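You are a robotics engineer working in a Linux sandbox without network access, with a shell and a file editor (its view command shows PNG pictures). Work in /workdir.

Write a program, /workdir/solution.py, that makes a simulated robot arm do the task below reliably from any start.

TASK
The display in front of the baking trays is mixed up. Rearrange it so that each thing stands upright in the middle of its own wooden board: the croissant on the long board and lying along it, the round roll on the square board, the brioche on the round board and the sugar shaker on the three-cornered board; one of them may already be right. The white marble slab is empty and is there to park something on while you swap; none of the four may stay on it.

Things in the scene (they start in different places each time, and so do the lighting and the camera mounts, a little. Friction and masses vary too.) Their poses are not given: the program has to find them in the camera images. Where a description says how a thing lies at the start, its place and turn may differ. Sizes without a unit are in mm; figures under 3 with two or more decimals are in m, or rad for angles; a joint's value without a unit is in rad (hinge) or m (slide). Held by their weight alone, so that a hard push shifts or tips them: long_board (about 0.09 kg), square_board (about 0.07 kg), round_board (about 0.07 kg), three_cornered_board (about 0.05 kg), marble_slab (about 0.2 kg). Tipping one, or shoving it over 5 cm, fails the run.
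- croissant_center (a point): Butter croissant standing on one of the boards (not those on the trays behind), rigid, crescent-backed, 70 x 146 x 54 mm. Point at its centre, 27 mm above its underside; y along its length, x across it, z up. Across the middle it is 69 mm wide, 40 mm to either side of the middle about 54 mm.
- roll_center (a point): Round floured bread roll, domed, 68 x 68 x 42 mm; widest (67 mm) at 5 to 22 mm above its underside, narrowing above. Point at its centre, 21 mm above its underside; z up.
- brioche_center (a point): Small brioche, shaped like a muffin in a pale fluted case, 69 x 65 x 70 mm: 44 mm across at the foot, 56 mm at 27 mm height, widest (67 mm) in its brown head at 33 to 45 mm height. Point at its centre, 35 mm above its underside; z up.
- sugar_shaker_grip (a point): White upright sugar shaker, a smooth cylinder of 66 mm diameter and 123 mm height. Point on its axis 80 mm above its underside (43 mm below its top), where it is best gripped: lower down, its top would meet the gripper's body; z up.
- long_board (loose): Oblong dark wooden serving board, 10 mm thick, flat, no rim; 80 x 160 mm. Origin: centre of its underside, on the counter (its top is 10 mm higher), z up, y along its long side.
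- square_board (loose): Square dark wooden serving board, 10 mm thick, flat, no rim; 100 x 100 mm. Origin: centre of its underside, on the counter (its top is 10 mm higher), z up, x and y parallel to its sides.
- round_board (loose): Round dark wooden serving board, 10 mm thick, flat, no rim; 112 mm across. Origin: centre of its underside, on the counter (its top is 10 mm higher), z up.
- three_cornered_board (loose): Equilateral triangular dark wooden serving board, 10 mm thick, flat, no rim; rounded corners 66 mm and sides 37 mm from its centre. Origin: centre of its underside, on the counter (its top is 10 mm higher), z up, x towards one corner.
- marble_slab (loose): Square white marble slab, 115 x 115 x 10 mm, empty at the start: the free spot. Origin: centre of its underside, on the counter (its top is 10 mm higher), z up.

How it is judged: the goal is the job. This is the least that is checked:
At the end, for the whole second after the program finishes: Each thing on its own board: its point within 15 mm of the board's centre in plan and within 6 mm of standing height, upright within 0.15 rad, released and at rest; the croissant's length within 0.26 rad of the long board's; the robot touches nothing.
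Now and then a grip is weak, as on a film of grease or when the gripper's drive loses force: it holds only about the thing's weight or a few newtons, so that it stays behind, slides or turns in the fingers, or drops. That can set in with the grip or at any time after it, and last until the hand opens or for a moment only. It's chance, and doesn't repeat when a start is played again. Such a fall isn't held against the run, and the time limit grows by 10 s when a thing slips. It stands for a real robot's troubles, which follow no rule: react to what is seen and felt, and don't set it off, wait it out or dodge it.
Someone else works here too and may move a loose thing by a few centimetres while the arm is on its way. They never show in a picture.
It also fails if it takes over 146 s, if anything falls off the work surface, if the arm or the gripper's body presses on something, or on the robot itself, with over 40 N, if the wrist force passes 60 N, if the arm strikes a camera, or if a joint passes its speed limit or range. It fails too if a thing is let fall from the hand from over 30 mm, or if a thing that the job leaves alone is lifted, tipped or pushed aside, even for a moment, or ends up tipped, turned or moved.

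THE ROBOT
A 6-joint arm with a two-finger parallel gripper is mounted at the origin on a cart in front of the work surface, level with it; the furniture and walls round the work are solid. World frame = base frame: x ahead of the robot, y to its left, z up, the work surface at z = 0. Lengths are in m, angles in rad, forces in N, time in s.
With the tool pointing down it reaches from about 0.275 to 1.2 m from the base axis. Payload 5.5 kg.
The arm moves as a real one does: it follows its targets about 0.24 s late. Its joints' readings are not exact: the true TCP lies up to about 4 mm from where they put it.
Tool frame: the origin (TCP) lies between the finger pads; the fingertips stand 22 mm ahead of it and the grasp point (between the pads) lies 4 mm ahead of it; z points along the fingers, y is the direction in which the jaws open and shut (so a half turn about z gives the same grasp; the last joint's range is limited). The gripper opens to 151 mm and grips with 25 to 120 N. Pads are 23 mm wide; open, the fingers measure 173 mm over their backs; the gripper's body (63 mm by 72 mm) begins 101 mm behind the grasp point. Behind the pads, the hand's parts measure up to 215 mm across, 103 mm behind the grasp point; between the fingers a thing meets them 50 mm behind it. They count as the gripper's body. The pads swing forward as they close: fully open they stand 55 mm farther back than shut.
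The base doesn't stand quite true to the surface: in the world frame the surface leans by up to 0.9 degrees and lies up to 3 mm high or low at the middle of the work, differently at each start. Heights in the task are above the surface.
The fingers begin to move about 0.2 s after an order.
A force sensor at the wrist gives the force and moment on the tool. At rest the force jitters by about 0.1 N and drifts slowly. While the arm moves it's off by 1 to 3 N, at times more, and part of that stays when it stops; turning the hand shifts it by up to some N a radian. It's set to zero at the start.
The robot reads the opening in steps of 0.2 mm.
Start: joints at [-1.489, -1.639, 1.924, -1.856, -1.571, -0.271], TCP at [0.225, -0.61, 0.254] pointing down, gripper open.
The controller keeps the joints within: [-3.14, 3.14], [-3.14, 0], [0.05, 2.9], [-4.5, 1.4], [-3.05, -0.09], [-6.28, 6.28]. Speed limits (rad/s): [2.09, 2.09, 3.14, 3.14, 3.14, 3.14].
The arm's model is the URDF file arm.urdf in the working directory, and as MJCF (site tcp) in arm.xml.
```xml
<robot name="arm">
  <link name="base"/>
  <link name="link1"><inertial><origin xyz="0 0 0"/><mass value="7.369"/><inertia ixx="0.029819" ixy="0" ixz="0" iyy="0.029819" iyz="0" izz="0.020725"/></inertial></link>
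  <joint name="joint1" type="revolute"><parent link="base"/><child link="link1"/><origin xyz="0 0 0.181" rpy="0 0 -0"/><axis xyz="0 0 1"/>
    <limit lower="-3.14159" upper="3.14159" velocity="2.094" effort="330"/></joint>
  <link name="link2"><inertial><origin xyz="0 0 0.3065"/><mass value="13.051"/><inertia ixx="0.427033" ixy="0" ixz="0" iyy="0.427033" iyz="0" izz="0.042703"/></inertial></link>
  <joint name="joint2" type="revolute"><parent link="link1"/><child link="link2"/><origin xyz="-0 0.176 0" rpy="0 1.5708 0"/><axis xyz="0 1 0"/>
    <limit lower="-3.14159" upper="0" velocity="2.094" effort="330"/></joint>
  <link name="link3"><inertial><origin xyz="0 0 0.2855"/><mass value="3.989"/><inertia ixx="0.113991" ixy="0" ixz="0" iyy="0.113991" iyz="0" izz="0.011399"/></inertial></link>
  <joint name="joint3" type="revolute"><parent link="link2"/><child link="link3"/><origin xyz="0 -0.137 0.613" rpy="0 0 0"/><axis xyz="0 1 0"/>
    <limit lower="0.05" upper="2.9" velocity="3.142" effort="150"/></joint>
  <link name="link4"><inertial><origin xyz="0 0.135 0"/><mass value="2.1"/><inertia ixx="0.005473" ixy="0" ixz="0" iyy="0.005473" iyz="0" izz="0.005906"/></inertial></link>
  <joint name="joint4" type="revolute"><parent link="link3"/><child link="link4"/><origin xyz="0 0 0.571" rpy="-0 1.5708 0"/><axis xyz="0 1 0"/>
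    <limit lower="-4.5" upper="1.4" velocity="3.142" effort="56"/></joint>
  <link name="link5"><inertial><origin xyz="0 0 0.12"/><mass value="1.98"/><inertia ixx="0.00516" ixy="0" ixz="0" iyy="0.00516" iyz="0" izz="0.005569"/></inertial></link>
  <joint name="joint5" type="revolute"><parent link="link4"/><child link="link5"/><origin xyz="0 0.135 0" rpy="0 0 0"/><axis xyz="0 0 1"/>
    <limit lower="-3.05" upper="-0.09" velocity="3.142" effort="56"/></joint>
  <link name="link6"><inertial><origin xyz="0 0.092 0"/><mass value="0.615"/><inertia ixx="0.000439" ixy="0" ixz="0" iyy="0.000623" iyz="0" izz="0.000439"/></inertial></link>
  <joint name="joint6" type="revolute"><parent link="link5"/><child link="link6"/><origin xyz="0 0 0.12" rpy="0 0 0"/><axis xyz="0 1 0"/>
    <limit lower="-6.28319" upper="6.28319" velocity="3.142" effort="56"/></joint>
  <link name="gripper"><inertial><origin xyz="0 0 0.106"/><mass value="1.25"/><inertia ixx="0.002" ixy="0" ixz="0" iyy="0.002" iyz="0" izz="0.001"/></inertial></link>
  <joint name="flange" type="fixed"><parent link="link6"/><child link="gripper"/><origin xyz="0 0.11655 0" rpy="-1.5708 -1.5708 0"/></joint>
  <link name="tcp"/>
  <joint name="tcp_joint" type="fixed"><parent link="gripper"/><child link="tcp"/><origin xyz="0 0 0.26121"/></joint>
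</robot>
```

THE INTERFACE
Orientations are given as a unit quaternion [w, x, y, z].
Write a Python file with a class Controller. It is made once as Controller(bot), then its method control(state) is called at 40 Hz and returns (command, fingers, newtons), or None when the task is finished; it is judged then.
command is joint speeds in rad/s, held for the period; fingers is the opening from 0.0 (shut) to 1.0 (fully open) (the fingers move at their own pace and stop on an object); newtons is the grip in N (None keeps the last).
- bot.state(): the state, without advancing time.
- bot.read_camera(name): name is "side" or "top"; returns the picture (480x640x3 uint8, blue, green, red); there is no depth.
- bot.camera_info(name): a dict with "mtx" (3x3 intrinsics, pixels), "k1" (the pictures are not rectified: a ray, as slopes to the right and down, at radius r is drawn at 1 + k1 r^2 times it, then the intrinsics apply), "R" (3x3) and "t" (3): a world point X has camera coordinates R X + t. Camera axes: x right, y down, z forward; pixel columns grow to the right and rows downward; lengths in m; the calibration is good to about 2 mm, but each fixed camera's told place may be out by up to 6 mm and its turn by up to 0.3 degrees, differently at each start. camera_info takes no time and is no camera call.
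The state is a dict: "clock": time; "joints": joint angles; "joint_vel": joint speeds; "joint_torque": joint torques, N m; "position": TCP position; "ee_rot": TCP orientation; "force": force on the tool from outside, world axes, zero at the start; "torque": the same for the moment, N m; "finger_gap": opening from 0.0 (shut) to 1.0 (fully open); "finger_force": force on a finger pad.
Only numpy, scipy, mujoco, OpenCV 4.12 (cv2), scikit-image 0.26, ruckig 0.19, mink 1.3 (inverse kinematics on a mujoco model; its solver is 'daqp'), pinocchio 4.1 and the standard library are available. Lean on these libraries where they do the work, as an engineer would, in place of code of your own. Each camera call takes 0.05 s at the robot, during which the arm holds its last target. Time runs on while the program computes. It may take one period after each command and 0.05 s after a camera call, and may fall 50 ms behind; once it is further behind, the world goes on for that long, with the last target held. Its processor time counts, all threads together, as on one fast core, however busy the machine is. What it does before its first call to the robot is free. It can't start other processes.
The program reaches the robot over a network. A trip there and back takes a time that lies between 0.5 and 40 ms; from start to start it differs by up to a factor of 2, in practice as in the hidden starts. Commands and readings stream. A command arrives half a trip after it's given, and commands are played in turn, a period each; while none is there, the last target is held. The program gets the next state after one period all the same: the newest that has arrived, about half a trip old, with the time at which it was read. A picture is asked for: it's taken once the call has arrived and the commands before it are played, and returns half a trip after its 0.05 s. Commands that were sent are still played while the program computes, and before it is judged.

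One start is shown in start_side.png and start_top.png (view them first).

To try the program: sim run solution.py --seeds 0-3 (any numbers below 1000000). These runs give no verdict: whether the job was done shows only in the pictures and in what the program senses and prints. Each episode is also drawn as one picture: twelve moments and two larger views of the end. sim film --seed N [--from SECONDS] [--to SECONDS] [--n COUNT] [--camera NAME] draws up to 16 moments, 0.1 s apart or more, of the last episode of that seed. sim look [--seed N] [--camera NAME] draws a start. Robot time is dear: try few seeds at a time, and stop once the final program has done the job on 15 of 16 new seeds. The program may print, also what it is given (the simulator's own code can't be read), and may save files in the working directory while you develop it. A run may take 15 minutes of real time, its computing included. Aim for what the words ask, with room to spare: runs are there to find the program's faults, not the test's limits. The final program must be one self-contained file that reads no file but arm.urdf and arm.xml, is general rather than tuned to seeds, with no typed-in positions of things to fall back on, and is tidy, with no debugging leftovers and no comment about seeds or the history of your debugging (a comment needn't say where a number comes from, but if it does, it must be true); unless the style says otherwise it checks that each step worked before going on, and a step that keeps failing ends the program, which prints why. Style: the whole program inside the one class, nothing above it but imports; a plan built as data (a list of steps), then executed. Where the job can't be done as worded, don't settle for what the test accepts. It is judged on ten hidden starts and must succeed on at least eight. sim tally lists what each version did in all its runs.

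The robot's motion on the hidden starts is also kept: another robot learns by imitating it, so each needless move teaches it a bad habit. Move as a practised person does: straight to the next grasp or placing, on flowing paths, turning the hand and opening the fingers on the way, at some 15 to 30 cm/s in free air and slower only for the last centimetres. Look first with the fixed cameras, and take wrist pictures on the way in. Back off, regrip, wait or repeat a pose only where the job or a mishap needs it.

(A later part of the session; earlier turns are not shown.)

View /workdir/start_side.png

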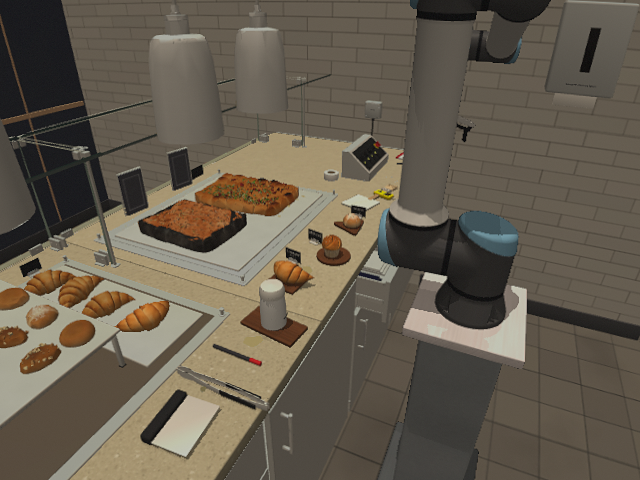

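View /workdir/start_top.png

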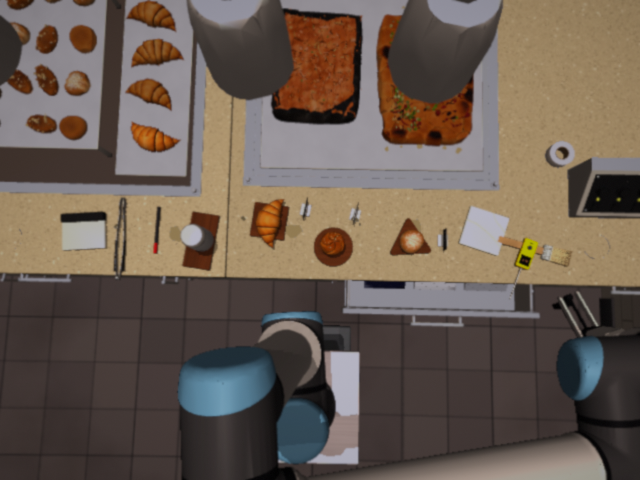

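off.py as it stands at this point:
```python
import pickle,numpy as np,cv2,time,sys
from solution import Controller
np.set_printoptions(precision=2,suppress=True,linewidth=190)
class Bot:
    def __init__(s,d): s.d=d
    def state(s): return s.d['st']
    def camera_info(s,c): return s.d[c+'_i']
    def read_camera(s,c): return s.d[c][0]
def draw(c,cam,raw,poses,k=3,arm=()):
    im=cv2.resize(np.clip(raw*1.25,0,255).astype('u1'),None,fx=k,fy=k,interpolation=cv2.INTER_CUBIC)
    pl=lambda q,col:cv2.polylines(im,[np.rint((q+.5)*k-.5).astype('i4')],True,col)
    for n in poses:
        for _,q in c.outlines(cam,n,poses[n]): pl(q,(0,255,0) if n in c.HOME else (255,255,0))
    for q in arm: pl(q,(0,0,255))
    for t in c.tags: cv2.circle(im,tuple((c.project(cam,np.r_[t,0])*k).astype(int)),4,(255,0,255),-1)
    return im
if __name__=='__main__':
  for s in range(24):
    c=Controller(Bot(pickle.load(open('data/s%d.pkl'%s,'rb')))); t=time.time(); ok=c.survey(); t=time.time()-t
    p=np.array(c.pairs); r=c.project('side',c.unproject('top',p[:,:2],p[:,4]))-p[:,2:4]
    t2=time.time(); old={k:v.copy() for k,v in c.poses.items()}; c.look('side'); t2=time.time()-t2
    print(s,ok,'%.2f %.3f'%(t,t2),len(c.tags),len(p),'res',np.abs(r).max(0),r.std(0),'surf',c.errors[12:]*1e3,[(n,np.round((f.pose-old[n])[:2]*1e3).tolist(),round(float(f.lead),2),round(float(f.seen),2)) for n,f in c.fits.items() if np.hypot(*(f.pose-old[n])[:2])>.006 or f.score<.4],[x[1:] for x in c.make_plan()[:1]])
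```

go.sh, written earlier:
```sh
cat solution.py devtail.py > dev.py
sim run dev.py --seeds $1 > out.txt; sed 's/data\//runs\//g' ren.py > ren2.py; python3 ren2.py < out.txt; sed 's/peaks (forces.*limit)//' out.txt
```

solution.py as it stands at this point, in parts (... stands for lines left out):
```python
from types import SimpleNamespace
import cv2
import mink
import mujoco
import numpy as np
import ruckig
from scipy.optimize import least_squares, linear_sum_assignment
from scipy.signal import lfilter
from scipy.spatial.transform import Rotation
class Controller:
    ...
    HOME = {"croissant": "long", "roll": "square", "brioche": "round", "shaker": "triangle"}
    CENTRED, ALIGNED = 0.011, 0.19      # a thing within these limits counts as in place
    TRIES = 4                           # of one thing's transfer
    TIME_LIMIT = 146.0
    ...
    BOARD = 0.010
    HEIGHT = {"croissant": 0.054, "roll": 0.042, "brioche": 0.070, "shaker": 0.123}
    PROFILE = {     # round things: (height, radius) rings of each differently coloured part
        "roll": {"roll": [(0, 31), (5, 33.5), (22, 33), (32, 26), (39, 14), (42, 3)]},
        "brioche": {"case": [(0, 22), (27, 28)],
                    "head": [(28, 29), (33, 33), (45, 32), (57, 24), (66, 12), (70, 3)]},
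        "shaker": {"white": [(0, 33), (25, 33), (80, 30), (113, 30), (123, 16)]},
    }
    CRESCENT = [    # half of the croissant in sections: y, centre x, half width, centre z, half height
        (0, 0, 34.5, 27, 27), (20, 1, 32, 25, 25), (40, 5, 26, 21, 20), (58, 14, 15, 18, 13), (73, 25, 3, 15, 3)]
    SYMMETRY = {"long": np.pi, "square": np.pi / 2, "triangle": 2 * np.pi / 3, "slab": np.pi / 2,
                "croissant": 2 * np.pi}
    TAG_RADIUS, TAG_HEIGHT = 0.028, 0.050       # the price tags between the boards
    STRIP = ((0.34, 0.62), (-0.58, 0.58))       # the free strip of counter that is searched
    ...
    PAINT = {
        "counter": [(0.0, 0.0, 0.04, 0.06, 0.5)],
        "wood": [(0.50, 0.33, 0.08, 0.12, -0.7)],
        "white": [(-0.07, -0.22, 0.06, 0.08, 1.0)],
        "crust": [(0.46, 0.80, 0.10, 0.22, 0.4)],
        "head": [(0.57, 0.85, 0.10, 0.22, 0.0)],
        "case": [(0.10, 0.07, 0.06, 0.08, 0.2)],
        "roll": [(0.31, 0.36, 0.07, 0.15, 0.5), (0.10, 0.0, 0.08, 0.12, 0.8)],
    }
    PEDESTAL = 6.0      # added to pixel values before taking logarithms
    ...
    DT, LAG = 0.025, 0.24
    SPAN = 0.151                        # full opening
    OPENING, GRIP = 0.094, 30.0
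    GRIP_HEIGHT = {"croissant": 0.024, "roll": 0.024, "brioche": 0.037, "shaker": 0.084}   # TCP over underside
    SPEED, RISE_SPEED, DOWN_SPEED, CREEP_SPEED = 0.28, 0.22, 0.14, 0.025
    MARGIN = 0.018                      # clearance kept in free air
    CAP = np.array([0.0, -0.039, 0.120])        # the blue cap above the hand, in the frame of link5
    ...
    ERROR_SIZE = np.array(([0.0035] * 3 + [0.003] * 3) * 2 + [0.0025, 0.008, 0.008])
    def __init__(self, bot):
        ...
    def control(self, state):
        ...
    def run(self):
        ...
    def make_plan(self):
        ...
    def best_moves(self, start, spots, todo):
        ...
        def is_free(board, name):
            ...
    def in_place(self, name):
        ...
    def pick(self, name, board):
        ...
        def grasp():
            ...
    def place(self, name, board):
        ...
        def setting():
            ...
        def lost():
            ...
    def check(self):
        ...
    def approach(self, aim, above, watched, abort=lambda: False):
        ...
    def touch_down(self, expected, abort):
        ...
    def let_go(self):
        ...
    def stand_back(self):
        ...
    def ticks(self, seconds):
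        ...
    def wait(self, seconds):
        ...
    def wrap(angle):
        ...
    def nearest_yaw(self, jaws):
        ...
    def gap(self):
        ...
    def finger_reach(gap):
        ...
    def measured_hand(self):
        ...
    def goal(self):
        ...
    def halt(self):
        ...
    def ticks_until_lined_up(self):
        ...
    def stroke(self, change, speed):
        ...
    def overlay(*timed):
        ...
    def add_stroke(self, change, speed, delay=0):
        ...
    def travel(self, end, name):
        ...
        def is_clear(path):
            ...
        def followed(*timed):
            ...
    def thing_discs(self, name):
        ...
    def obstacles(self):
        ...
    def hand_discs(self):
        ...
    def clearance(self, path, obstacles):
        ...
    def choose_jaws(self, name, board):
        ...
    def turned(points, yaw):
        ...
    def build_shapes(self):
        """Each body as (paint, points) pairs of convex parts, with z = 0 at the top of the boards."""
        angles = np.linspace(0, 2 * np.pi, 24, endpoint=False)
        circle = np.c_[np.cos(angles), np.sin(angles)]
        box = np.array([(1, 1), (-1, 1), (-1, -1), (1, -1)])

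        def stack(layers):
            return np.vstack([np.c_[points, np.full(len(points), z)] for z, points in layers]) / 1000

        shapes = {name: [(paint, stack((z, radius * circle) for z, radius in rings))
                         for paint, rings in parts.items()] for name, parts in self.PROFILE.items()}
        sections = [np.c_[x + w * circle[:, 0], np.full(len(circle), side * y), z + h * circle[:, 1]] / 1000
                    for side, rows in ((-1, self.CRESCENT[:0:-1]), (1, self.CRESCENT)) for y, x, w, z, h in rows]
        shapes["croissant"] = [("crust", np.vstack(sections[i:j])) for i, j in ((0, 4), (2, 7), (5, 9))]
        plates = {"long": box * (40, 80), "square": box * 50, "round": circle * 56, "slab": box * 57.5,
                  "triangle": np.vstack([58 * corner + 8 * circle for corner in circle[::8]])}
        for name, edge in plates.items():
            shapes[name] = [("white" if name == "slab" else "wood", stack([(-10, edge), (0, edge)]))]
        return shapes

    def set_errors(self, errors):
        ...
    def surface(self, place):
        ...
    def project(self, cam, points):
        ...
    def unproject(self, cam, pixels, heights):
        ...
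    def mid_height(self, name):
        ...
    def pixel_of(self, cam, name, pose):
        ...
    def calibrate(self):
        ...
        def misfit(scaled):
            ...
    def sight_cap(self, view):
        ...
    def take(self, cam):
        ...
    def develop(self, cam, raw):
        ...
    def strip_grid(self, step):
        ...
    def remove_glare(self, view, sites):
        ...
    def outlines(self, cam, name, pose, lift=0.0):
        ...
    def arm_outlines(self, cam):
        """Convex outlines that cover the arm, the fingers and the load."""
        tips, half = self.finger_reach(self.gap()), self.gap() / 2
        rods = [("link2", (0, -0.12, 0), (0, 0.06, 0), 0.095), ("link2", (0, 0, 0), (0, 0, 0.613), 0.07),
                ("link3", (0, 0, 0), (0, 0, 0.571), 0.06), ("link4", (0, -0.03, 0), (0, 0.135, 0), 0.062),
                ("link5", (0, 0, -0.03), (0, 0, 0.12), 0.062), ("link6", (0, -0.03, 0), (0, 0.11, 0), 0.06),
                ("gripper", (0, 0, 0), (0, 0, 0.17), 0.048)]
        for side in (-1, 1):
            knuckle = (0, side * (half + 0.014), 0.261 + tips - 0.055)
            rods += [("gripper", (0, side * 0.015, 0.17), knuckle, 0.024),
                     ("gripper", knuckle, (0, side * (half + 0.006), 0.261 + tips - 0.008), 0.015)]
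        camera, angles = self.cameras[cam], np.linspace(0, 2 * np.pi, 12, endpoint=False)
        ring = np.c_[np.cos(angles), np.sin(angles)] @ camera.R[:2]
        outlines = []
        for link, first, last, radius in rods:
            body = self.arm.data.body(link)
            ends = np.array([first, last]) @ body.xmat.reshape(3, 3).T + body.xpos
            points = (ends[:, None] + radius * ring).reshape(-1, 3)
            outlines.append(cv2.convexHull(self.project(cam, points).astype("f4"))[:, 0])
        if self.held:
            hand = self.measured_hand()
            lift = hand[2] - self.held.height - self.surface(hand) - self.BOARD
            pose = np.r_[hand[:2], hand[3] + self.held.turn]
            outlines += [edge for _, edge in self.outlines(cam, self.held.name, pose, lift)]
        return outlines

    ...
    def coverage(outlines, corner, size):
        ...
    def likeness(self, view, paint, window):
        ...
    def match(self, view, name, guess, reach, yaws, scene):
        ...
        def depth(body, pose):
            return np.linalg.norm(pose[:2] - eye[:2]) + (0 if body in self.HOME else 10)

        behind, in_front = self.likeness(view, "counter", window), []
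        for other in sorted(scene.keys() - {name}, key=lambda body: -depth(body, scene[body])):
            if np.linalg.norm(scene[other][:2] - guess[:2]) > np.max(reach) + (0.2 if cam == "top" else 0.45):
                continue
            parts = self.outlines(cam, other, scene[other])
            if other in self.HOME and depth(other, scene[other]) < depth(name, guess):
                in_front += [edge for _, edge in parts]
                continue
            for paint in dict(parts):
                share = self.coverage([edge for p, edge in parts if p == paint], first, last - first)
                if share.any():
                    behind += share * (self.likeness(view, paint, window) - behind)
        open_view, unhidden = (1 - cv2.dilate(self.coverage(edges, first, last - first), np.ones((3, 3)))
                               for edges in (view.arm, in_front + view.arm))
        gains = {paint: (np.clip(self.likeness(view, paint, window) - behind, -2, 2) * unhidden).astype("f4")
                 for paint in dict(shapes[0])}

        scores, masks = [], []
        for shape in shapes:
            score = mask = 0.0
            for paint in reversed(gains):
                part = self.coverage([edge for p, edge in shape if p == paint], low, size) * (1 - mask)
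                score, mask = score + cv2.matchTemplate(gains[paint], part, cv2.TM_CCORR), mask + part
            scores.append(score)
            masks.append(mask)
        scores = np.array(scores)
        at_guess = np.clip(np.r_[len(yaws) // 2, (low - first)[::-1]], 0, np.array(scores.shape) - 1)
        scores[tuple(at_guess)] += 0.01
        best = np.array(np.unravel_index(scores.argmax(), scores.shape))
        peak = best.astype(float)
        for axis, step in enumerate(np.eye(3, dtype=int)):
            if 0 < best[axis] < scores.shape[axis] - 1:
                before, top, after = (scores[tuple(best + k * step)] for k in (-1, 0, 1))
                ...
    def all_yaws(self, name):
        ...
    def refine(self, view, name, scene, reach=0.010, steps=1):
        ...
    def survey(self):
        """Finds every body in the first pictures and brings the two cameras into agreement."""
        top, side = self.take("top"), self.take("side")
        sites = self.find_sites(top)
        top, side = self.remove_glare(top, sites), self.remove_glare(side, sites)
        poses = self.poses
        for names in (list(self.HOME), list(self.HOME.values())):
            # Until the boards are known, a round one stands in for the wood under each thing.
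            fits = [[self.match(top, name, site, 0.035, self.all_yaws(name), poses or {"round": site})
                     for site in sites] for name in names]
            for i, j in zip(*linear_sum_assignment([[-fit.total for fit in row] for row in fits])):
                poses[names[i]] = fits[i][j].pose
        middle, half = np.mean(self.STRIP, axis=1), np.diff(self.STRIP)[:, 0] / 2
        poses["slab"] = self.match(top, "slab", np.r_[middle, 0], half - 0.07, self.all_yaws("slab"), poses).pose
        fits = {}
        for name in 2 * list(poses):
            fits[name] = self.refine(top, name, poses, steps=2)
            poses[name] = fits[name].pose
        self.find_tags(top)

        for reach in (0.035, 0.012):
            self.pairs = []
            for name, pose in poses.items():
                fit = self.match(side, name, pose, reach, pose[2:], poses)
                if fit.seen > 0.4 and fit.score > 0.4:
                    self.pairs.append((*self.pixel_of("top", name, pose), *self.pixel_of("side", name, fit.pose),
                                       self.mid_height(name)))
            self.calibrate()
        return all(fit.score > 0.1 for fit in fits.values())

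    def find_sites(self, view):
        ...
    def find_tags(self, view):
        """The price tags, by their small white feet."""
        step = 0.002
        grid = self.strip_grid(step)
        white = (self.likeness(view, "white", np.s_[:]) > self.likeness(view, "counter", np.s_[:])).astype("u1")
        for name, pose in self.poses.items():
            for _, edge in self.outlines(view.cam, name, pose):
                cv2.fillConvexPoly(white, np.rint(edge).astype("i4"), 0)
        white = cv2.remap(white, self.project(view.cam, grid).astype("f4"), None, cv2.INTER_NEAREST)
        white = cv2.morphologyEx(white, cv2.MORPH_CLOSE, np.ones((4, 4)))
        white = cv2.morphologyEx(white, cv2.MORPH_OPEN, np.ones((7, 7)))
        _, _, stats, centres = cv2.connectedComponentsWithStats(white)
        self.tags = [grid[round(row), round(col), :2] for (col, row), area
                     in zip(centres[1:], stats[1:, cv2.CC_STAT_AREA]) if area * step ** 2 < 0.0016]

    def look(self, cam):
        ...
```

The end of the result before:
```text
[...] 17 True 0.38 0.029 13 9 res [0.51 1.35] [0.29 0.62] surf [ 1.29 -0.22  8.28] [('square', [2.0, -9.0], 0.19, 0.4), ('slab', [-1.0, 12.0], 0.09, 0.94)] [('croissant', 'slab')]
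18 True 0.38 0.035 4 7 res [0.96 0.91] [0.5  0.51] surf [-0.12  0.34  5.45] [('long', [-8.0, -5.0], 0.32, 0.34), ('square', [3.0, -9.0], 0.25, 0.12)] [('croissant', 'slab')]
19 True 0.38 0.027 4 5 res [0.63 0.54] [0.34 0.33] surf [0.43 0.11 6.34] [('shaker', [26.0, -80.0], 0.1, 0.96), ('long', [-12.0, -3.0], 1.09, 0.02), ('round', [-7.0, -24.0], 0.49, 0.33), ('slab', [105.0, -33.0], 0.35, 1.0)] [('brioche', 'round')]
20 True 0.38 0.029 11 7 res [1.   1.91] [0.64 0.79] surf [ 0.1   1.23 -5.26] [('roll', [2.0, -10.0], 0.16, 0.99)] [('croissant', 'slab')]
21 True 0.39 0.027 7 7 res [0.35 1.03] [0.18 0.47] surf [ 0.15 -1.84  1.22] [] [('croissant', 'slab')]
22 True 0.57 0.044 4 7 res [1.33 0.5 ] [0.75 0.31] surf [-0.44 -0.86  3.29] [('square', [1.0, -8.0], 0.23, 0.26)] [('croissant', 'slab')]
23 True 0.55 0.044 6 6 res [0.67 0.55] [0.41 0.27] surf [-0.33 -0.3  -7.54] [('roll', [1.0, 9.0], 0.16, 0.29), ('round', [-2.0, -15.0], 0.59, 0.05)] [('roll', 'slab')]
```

```bash
cd /workdir; cat > t5.py <<'E'
from off import *
a=[];b=[]
for s in map(int,sys.argv[1:]):
    d=pickle.load(open('data/s%d.pkl'%s,'rb')); c=Controller(Bot(d)); c.survey()
    a.append(draw(c,'side',d['side'][0],c.poses,4,c.arm_outlines('side'))[680:1500,850:1650]); b.append(draw(c,'top',d['top'][0],c.poses,2)[330:610,240:1040])
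cv2.imwrite('pics/a.png',np.vstack([np.hstack(a[:3]),np.hstack(b[:3]),np.hstack(a[3:]),np.hstack(b[3:])]))
E
python3 t5.py 6 10 19 5 1 15
```

View /workdir/pics/a.png

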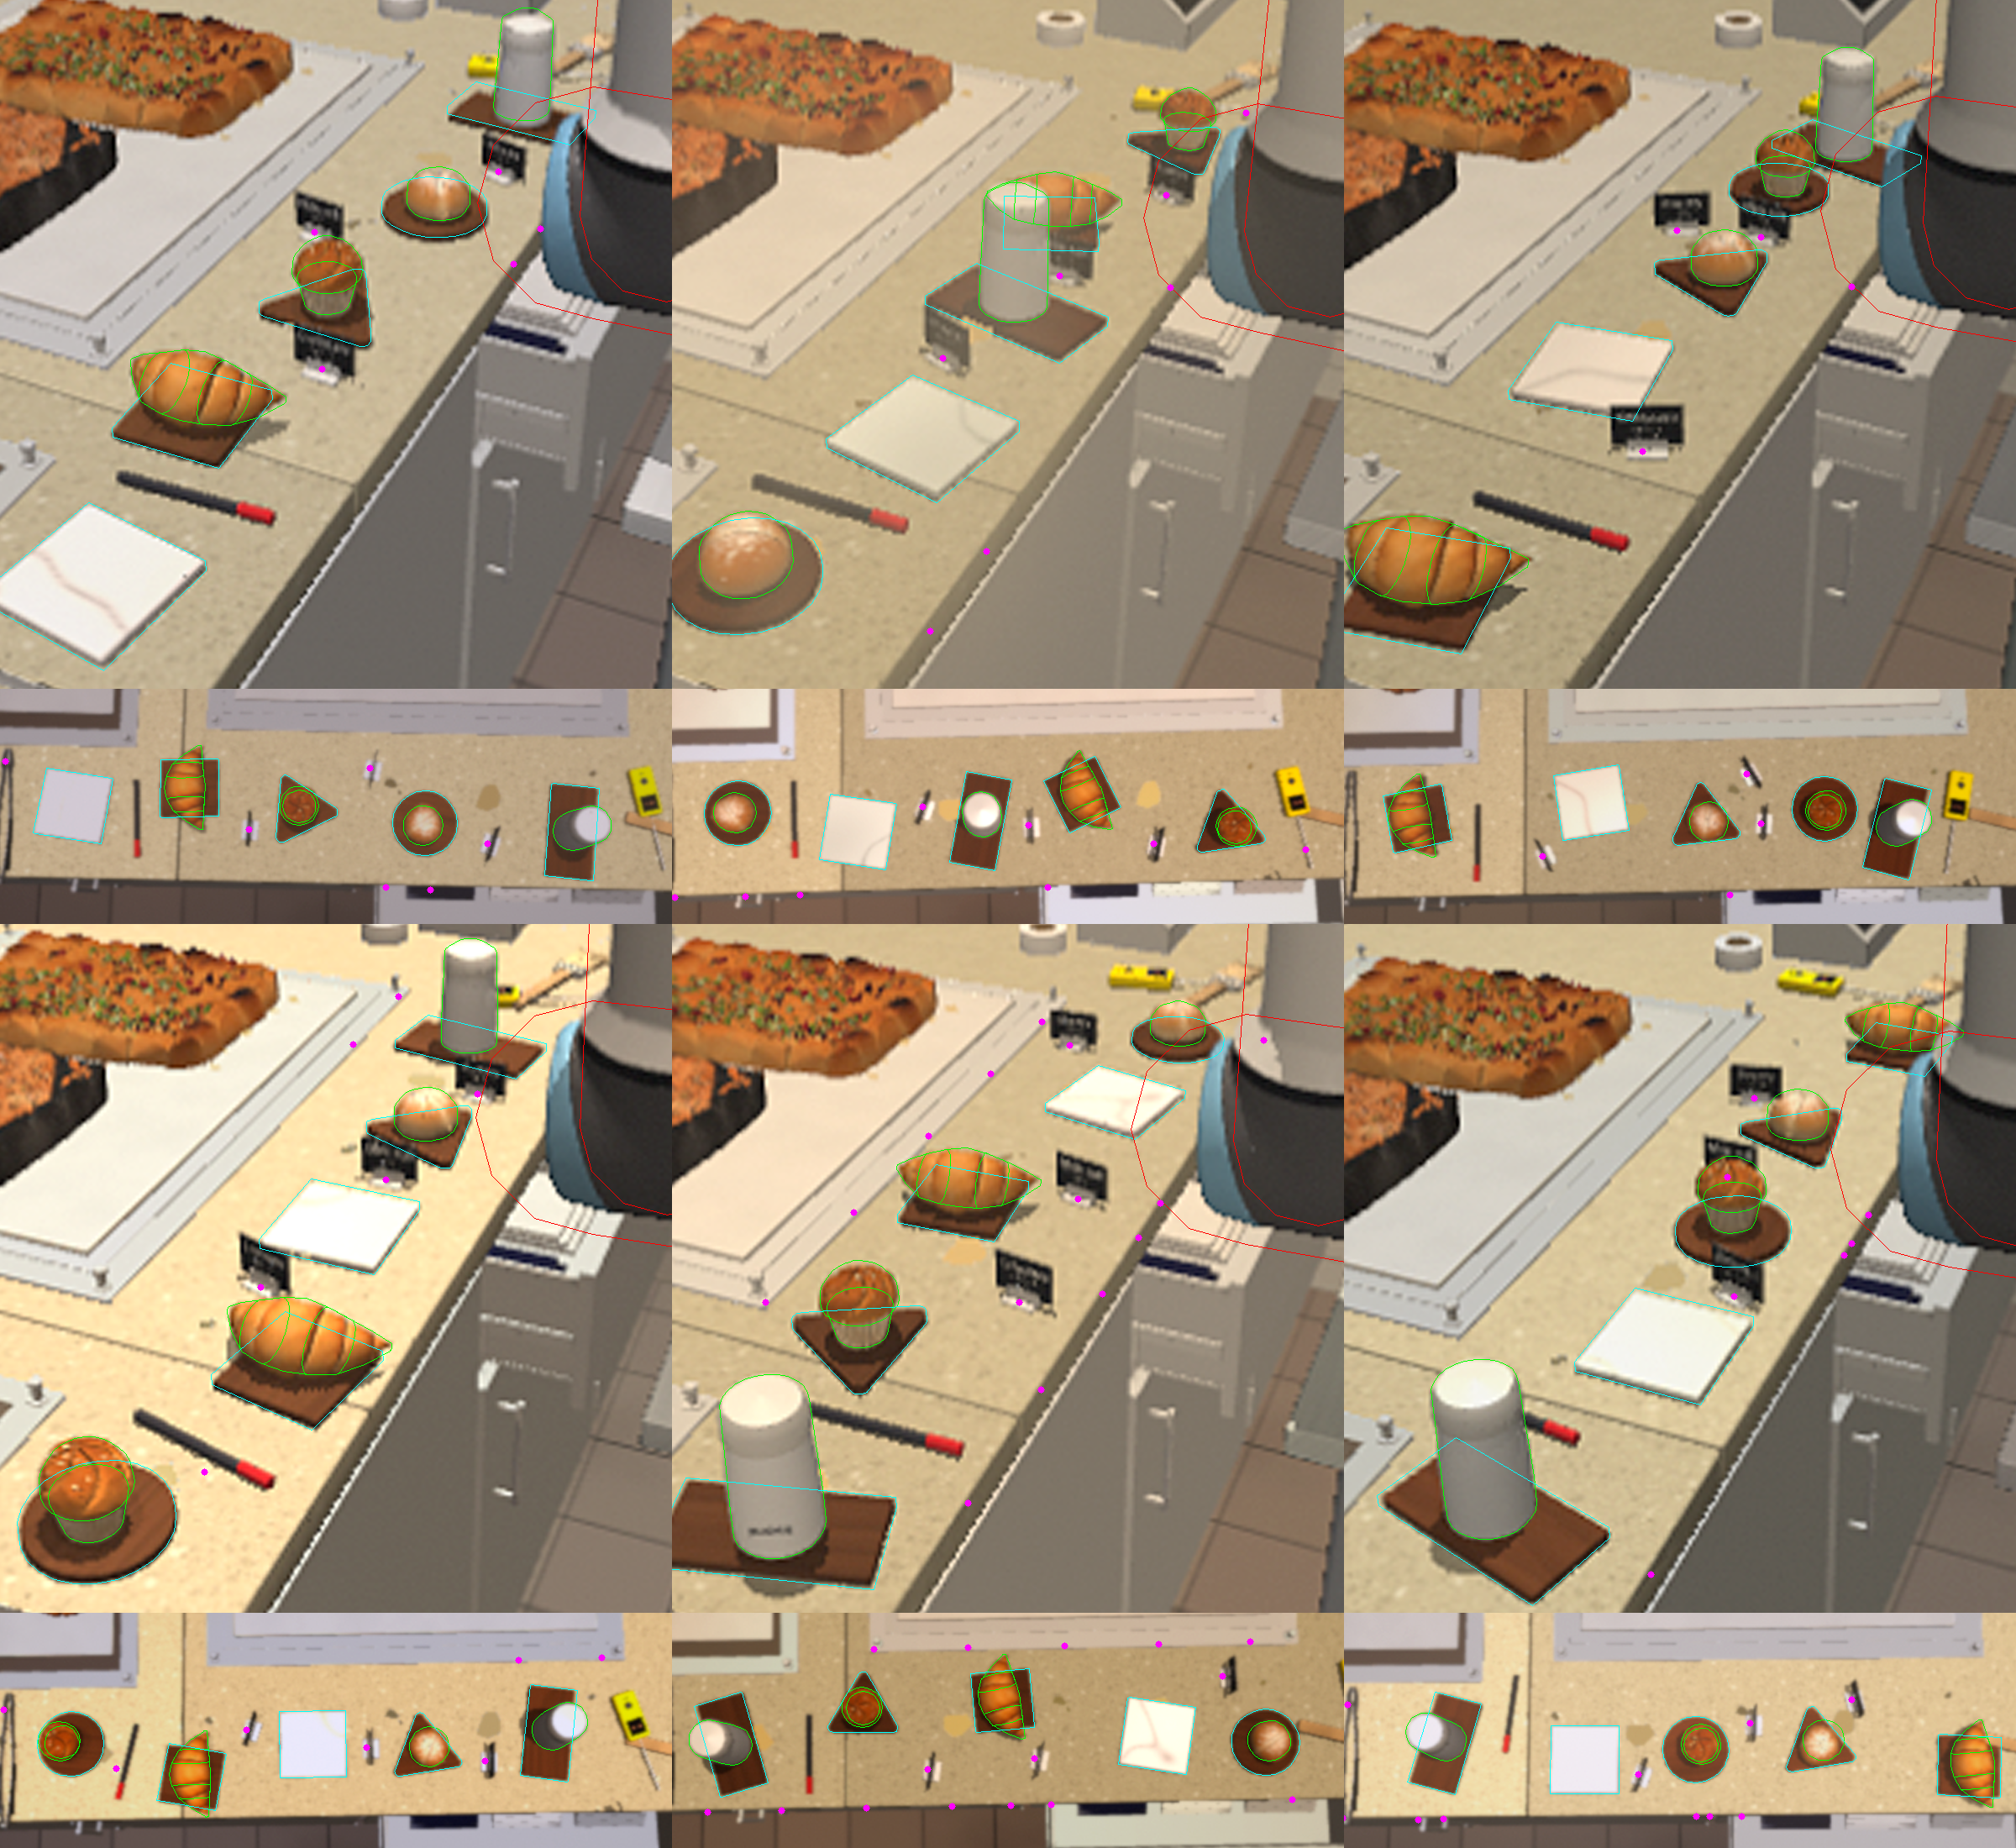

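```bash
cd /workdir; python3 - <<'E'
s=open('solution.py').read()
s=s.replace("cv2.MORPH_OPEN, np.ones((7, 7)))","cv2.MORPH_OPEN, np.ones((7, 7)), borderValue=0)")
s=s.replace('("link2", (0, -0.12, 0), (0, 0.06, 0), 0.095)','("link2", (0, -0.12, 0), (0, 0.02, 0), 0.09)')
s=s.replace('''        shapes["croissant"] =''','''        shapes["tag"] = [("white", stack([(-10, box * (30, 12)), (38, box * (30, 8))]))]
        shapes["croissant"] =''')
s=s.replace('''        open_view, unhidden =''','''        for tag in self.tags:
            if cam == "side" and 0 < depth(name, guess) % 10 - np.linalg.norm(tag - eye[:2]) < 0.25:
                in_front.append(self.outlines(cam, "tag", np.r_[tag, 0])[0][1])
        open_view, unhidden =''')
s=s.replace('''        scores = np.array(scores)
        at_guess''','''        rows, cols = np.indices(scores[0].shape)
        places = self.unproject(cam, anchor + first - low + np.c_[cols.ravel(), rows.ravel()], self.mid_height(name))
        beyond = np.linalg.norm((places[:, :2] - guess[:2]) / reach, axis=1).reshape(rows.shape) - 1
        scores = np.array(scores) - masks[0].sum() * np.maximum(beyond, 0)
        at_guess''')
s=s.replace('''np.r_[middle, 0], half - 0.07,''','''np.r_[middle, 0], half - 0.07,''').replace("beyond = np.linalg.norm((places[:, :2] - guess[:2]) / reach, axis=1)","beyond = np.abs((places[:, :2] - guess[:2]) / reach).max(axis=1)")
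open('solution.py','w').write(s)
E
python3 off.py | cut -c1-250; bash go.sh 0-2
```

```text
0 True 0.43 0.032 7 7 res [0.6  0.61] [0.37 0.38] surf [-0.88  1.06  9.1 ] [('slab', [7.0, 4.0], 0.04, 0.91)] [('roll', 'slab')]
1 True 0.41 0.032 5 8 res [0.42 0.98] [0.24 0.59] surf [ 0.28 -3.15  1.46] [] [('roll', 'slab')]
2 True 0.45 0.034 13 7 res [1.26 0.69] [0.56 0.35] surf [-0.39 -0.16 11.05] [('square', [3.0, -5.0], 0.11, 0.36), ('triangle', [-1.0, 10.0], 0.13, 0.4)] [('brioche', 'slab')]
3 True 0.42 0.031 7 6 res [0.43 0.4 ] [0.25 0.22] surf [-0.    0.56 -2.54] [('triangle', [3.0, 9.0], 0.28, 0.23)] [('roll', 'slab')]
4 True 0.41 0.030 5 8 res [0.7  0.19] [0.44 0.1 ] surf [ 0.12 -0.51  3.96] [('square', [3.0, -5.0], 0.11, 0.38)] [('croissant', 'slab')]
5 True 0.41 0.031 7 8 res [0.63 0.54] [0.39 0.36] surf [ 0.05  0.04 10.98] [('triangle', [1.0, 7.0], 0.08, 0.31)] [('roll', 'slab')]
6 True 0.40 0.031 7 7 res [0.86 0.65] [0.48 0.37] surf [ 0.26 -0.97  1.25] [('long', [-7.0, 8.0], 0.21, 0.4)] [('roll', 'slab')]
7 True 0.40 0.031 10 8 res [1.54 0.65] [0.67 0.31] surf [ 0.23 -0.2   8.7 ] [('square', [3.0, -9.0], 0.12, 0.4)] [('brioche', 'slab')]
8 True 0.42 0.032 8 8 res [0.72 1.04] [0.32 0.51] surf [ 0.73  1.24 -2.72] [('roll', [-0.0, 7.0], 0.11, 1.0), ('shaker', [4.0, -13.0], 0.03, 1.0)] [('croissant', 'slab')]
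9 True 0.41 0.032 5 7 res [0.8  1.25] [0.4  0.55] surf [-1.67 -3.44 -1.85] [] [('croissant', 'slab')]
10 True 0.40 0.032 8 6 res [2.57 1.88] [1.21 0.97] surf [-0.63 -2.63 -2.3 ] [('croissant', [0.0, 7.0], 0.14, 0.51), ('roll', [-25.0, 3.0], 0.11, 1.0), ('square', [-3.0, 10.0], 0.65, 0.03), ('round', [8.0, -5.0], 0.29, 0.47), ('triangle', [-3.0, 17.0]
11 True 0.42 0.033 5 7 res [0.35 0.61] [0.21 0.31] surf [ 0.24 -0.57 -3.02] [('round', [-4.0, 9.0], 0.14, 0.2)] [('roll', 'slab')]
12 True 0.40 0.033 10 7 res [2.39 0.32] [0.94 0.2 ] surf [-0.11  0.02 -5.05] [('square', [3.0, -9.0], 0.24, 0.35)] [('croissant', 'slab')]
13 True 0.41 0.032 7 6 res [0.8 0.7] [0.44 0.35] surf [0.25 1.53 1.86] [('long', [-7.0, 4.0], 0.14, 0.39)] [('croissant', 'slab')]
14 True 0.40 0.031 8 7 res [0.68 0.29] [0.32 0.17] surf [ 0.4  -0.36  1.51] [('square', [2.0, -10.0], 0.27, 0.16), ('triangle', [3.0, -5.0], 0.11, 0.38)] [('roll', 'slab')]
15 True 0.40 0.035 5 8 res [1.04 0.81] [0.64 0.5 ] surf [-0.48  0.61 12.59] [('roll', [-6.0, 6.0], 0.21, 1.0), ('square', [-2.0, -14.0], 0.43, 0.31), ('triangle', [5.0, -4.0], 0.17, 0.41)] [('croissant', 'slab')]
16 True 0.40 0.030 5 6 res [1.42 0.4 ] [0.75 0.18] surf [ 0.57  0.48 -2.25] [('square', [-1.0, -8.0], 0.18, 0.25)] [('croissant', 'slab')]
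17 True 0.40 0.057 6 8 res [0.74 0.58] [0.37 0.3 ] surf [ 1.45 -1.23  9.97] [('square', [2.0, -11.0], 0.28, 0.39), ('slab', [-1.0, 8.0], 0.06, 0.82)] [('croissant', 'slab')]
18 True 0.48 0.030 6 8 res [0.97 0.91] [0.46 0.47] surf [-0.12 -0.07  4.38] [('square', [2.0, -7.0], 0.08, 0.1)] [('croissant', 'slab')]
19 True 0.46 0.034 9 5 res [0.58 0.57] [0.31 0.33] surf [0.43 0.13 6.58] [('long', [-8.0, -1.0], 0.18, 0.22), ('slab', [-4.0, 2.0], 0.03, 0.87)] [('roll', 'slab')]
20 True 0.44 0.040 4 7 res [1.18 1.66] [0.59 0.7 ] surf [ 0.14  1.35 -4.95] [('roll', [1.0, -10.0], 0.16, 0.99)] [('croissant', 'slab')]
21 True 0.56 0.052 7 7 res [0.9  1.01] [0.45 0.45] surf [ 0.16 -0.63  0.95] [('croissant', [-1.0, 8.0], 0.47, 0.16), ('square', [-9.0, 4.0], 0.55, 0.07)] [('croissant', 'slab')]
22 True 0.44 0.032 5 7 res [1.2  0.58] [0.58 0.32] surf [-0.42 -1.74  2.11] [('square', [4.0, -7.0], 0.19, 0.39)] [('croissant', 'slab')]
23 True 0.40 0.031 10 7 res [1.25 0.55] [0.59 0.25] surf [-0.25 -0.2  -6.7 ] [] [('roll', 'slab')]
seed 0: ran (31.62 s, 0.58 s of it while the program computed)
  : {'wrist_N': 36.73, 'joint_speed': 0.51}
  printed:
    Done: each thing stands on its own board.
    ID 26705180 end {'croissant': [0, 2], 'roll': [-1, -2], 'brioche': [5, 5], 'shaker': [-1, -3]} yaw 0.15
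seed 1: ran (40.74 s, 0.78 s of it while the program computed)
  : {'wrist_N': 37.96, 'joint_speed': 0.36}
  printed:
    Done: each thing stands on its own board.
    ID 34106651 end {'croissant': [2, -4], 'roll': [0, 1], 'brioche': [1, 1], 'shaker': [-2, -1]} yaw 0.02
seed 2: ran (44.81 s, 0.82 s of it while the program computed)
  : {'wrist_N': 55.41, 'joint_speed': 0.4}
  printed:
    14.2 top MOVED shaker [ 1. 16.  0.] hand dist 140
    14.2 s, place shaker triangle: it slipped from the fingers
    Done: each thing stands on its own board.
    ID 23439071 end {'croissant': [1, 0], 'roll': [3, 1], 'brioche': [0, 0], 'shaker': [-1, 5]} yaw -0.00
seed 0 drawn, picture: /workdir/pics/film_30_0.png
seed 1 drawn, picture: /workdir/pics/film_30_1.png
seed 2 drawn, picture: /workdir/pics/film_30_2.png
3 run
```

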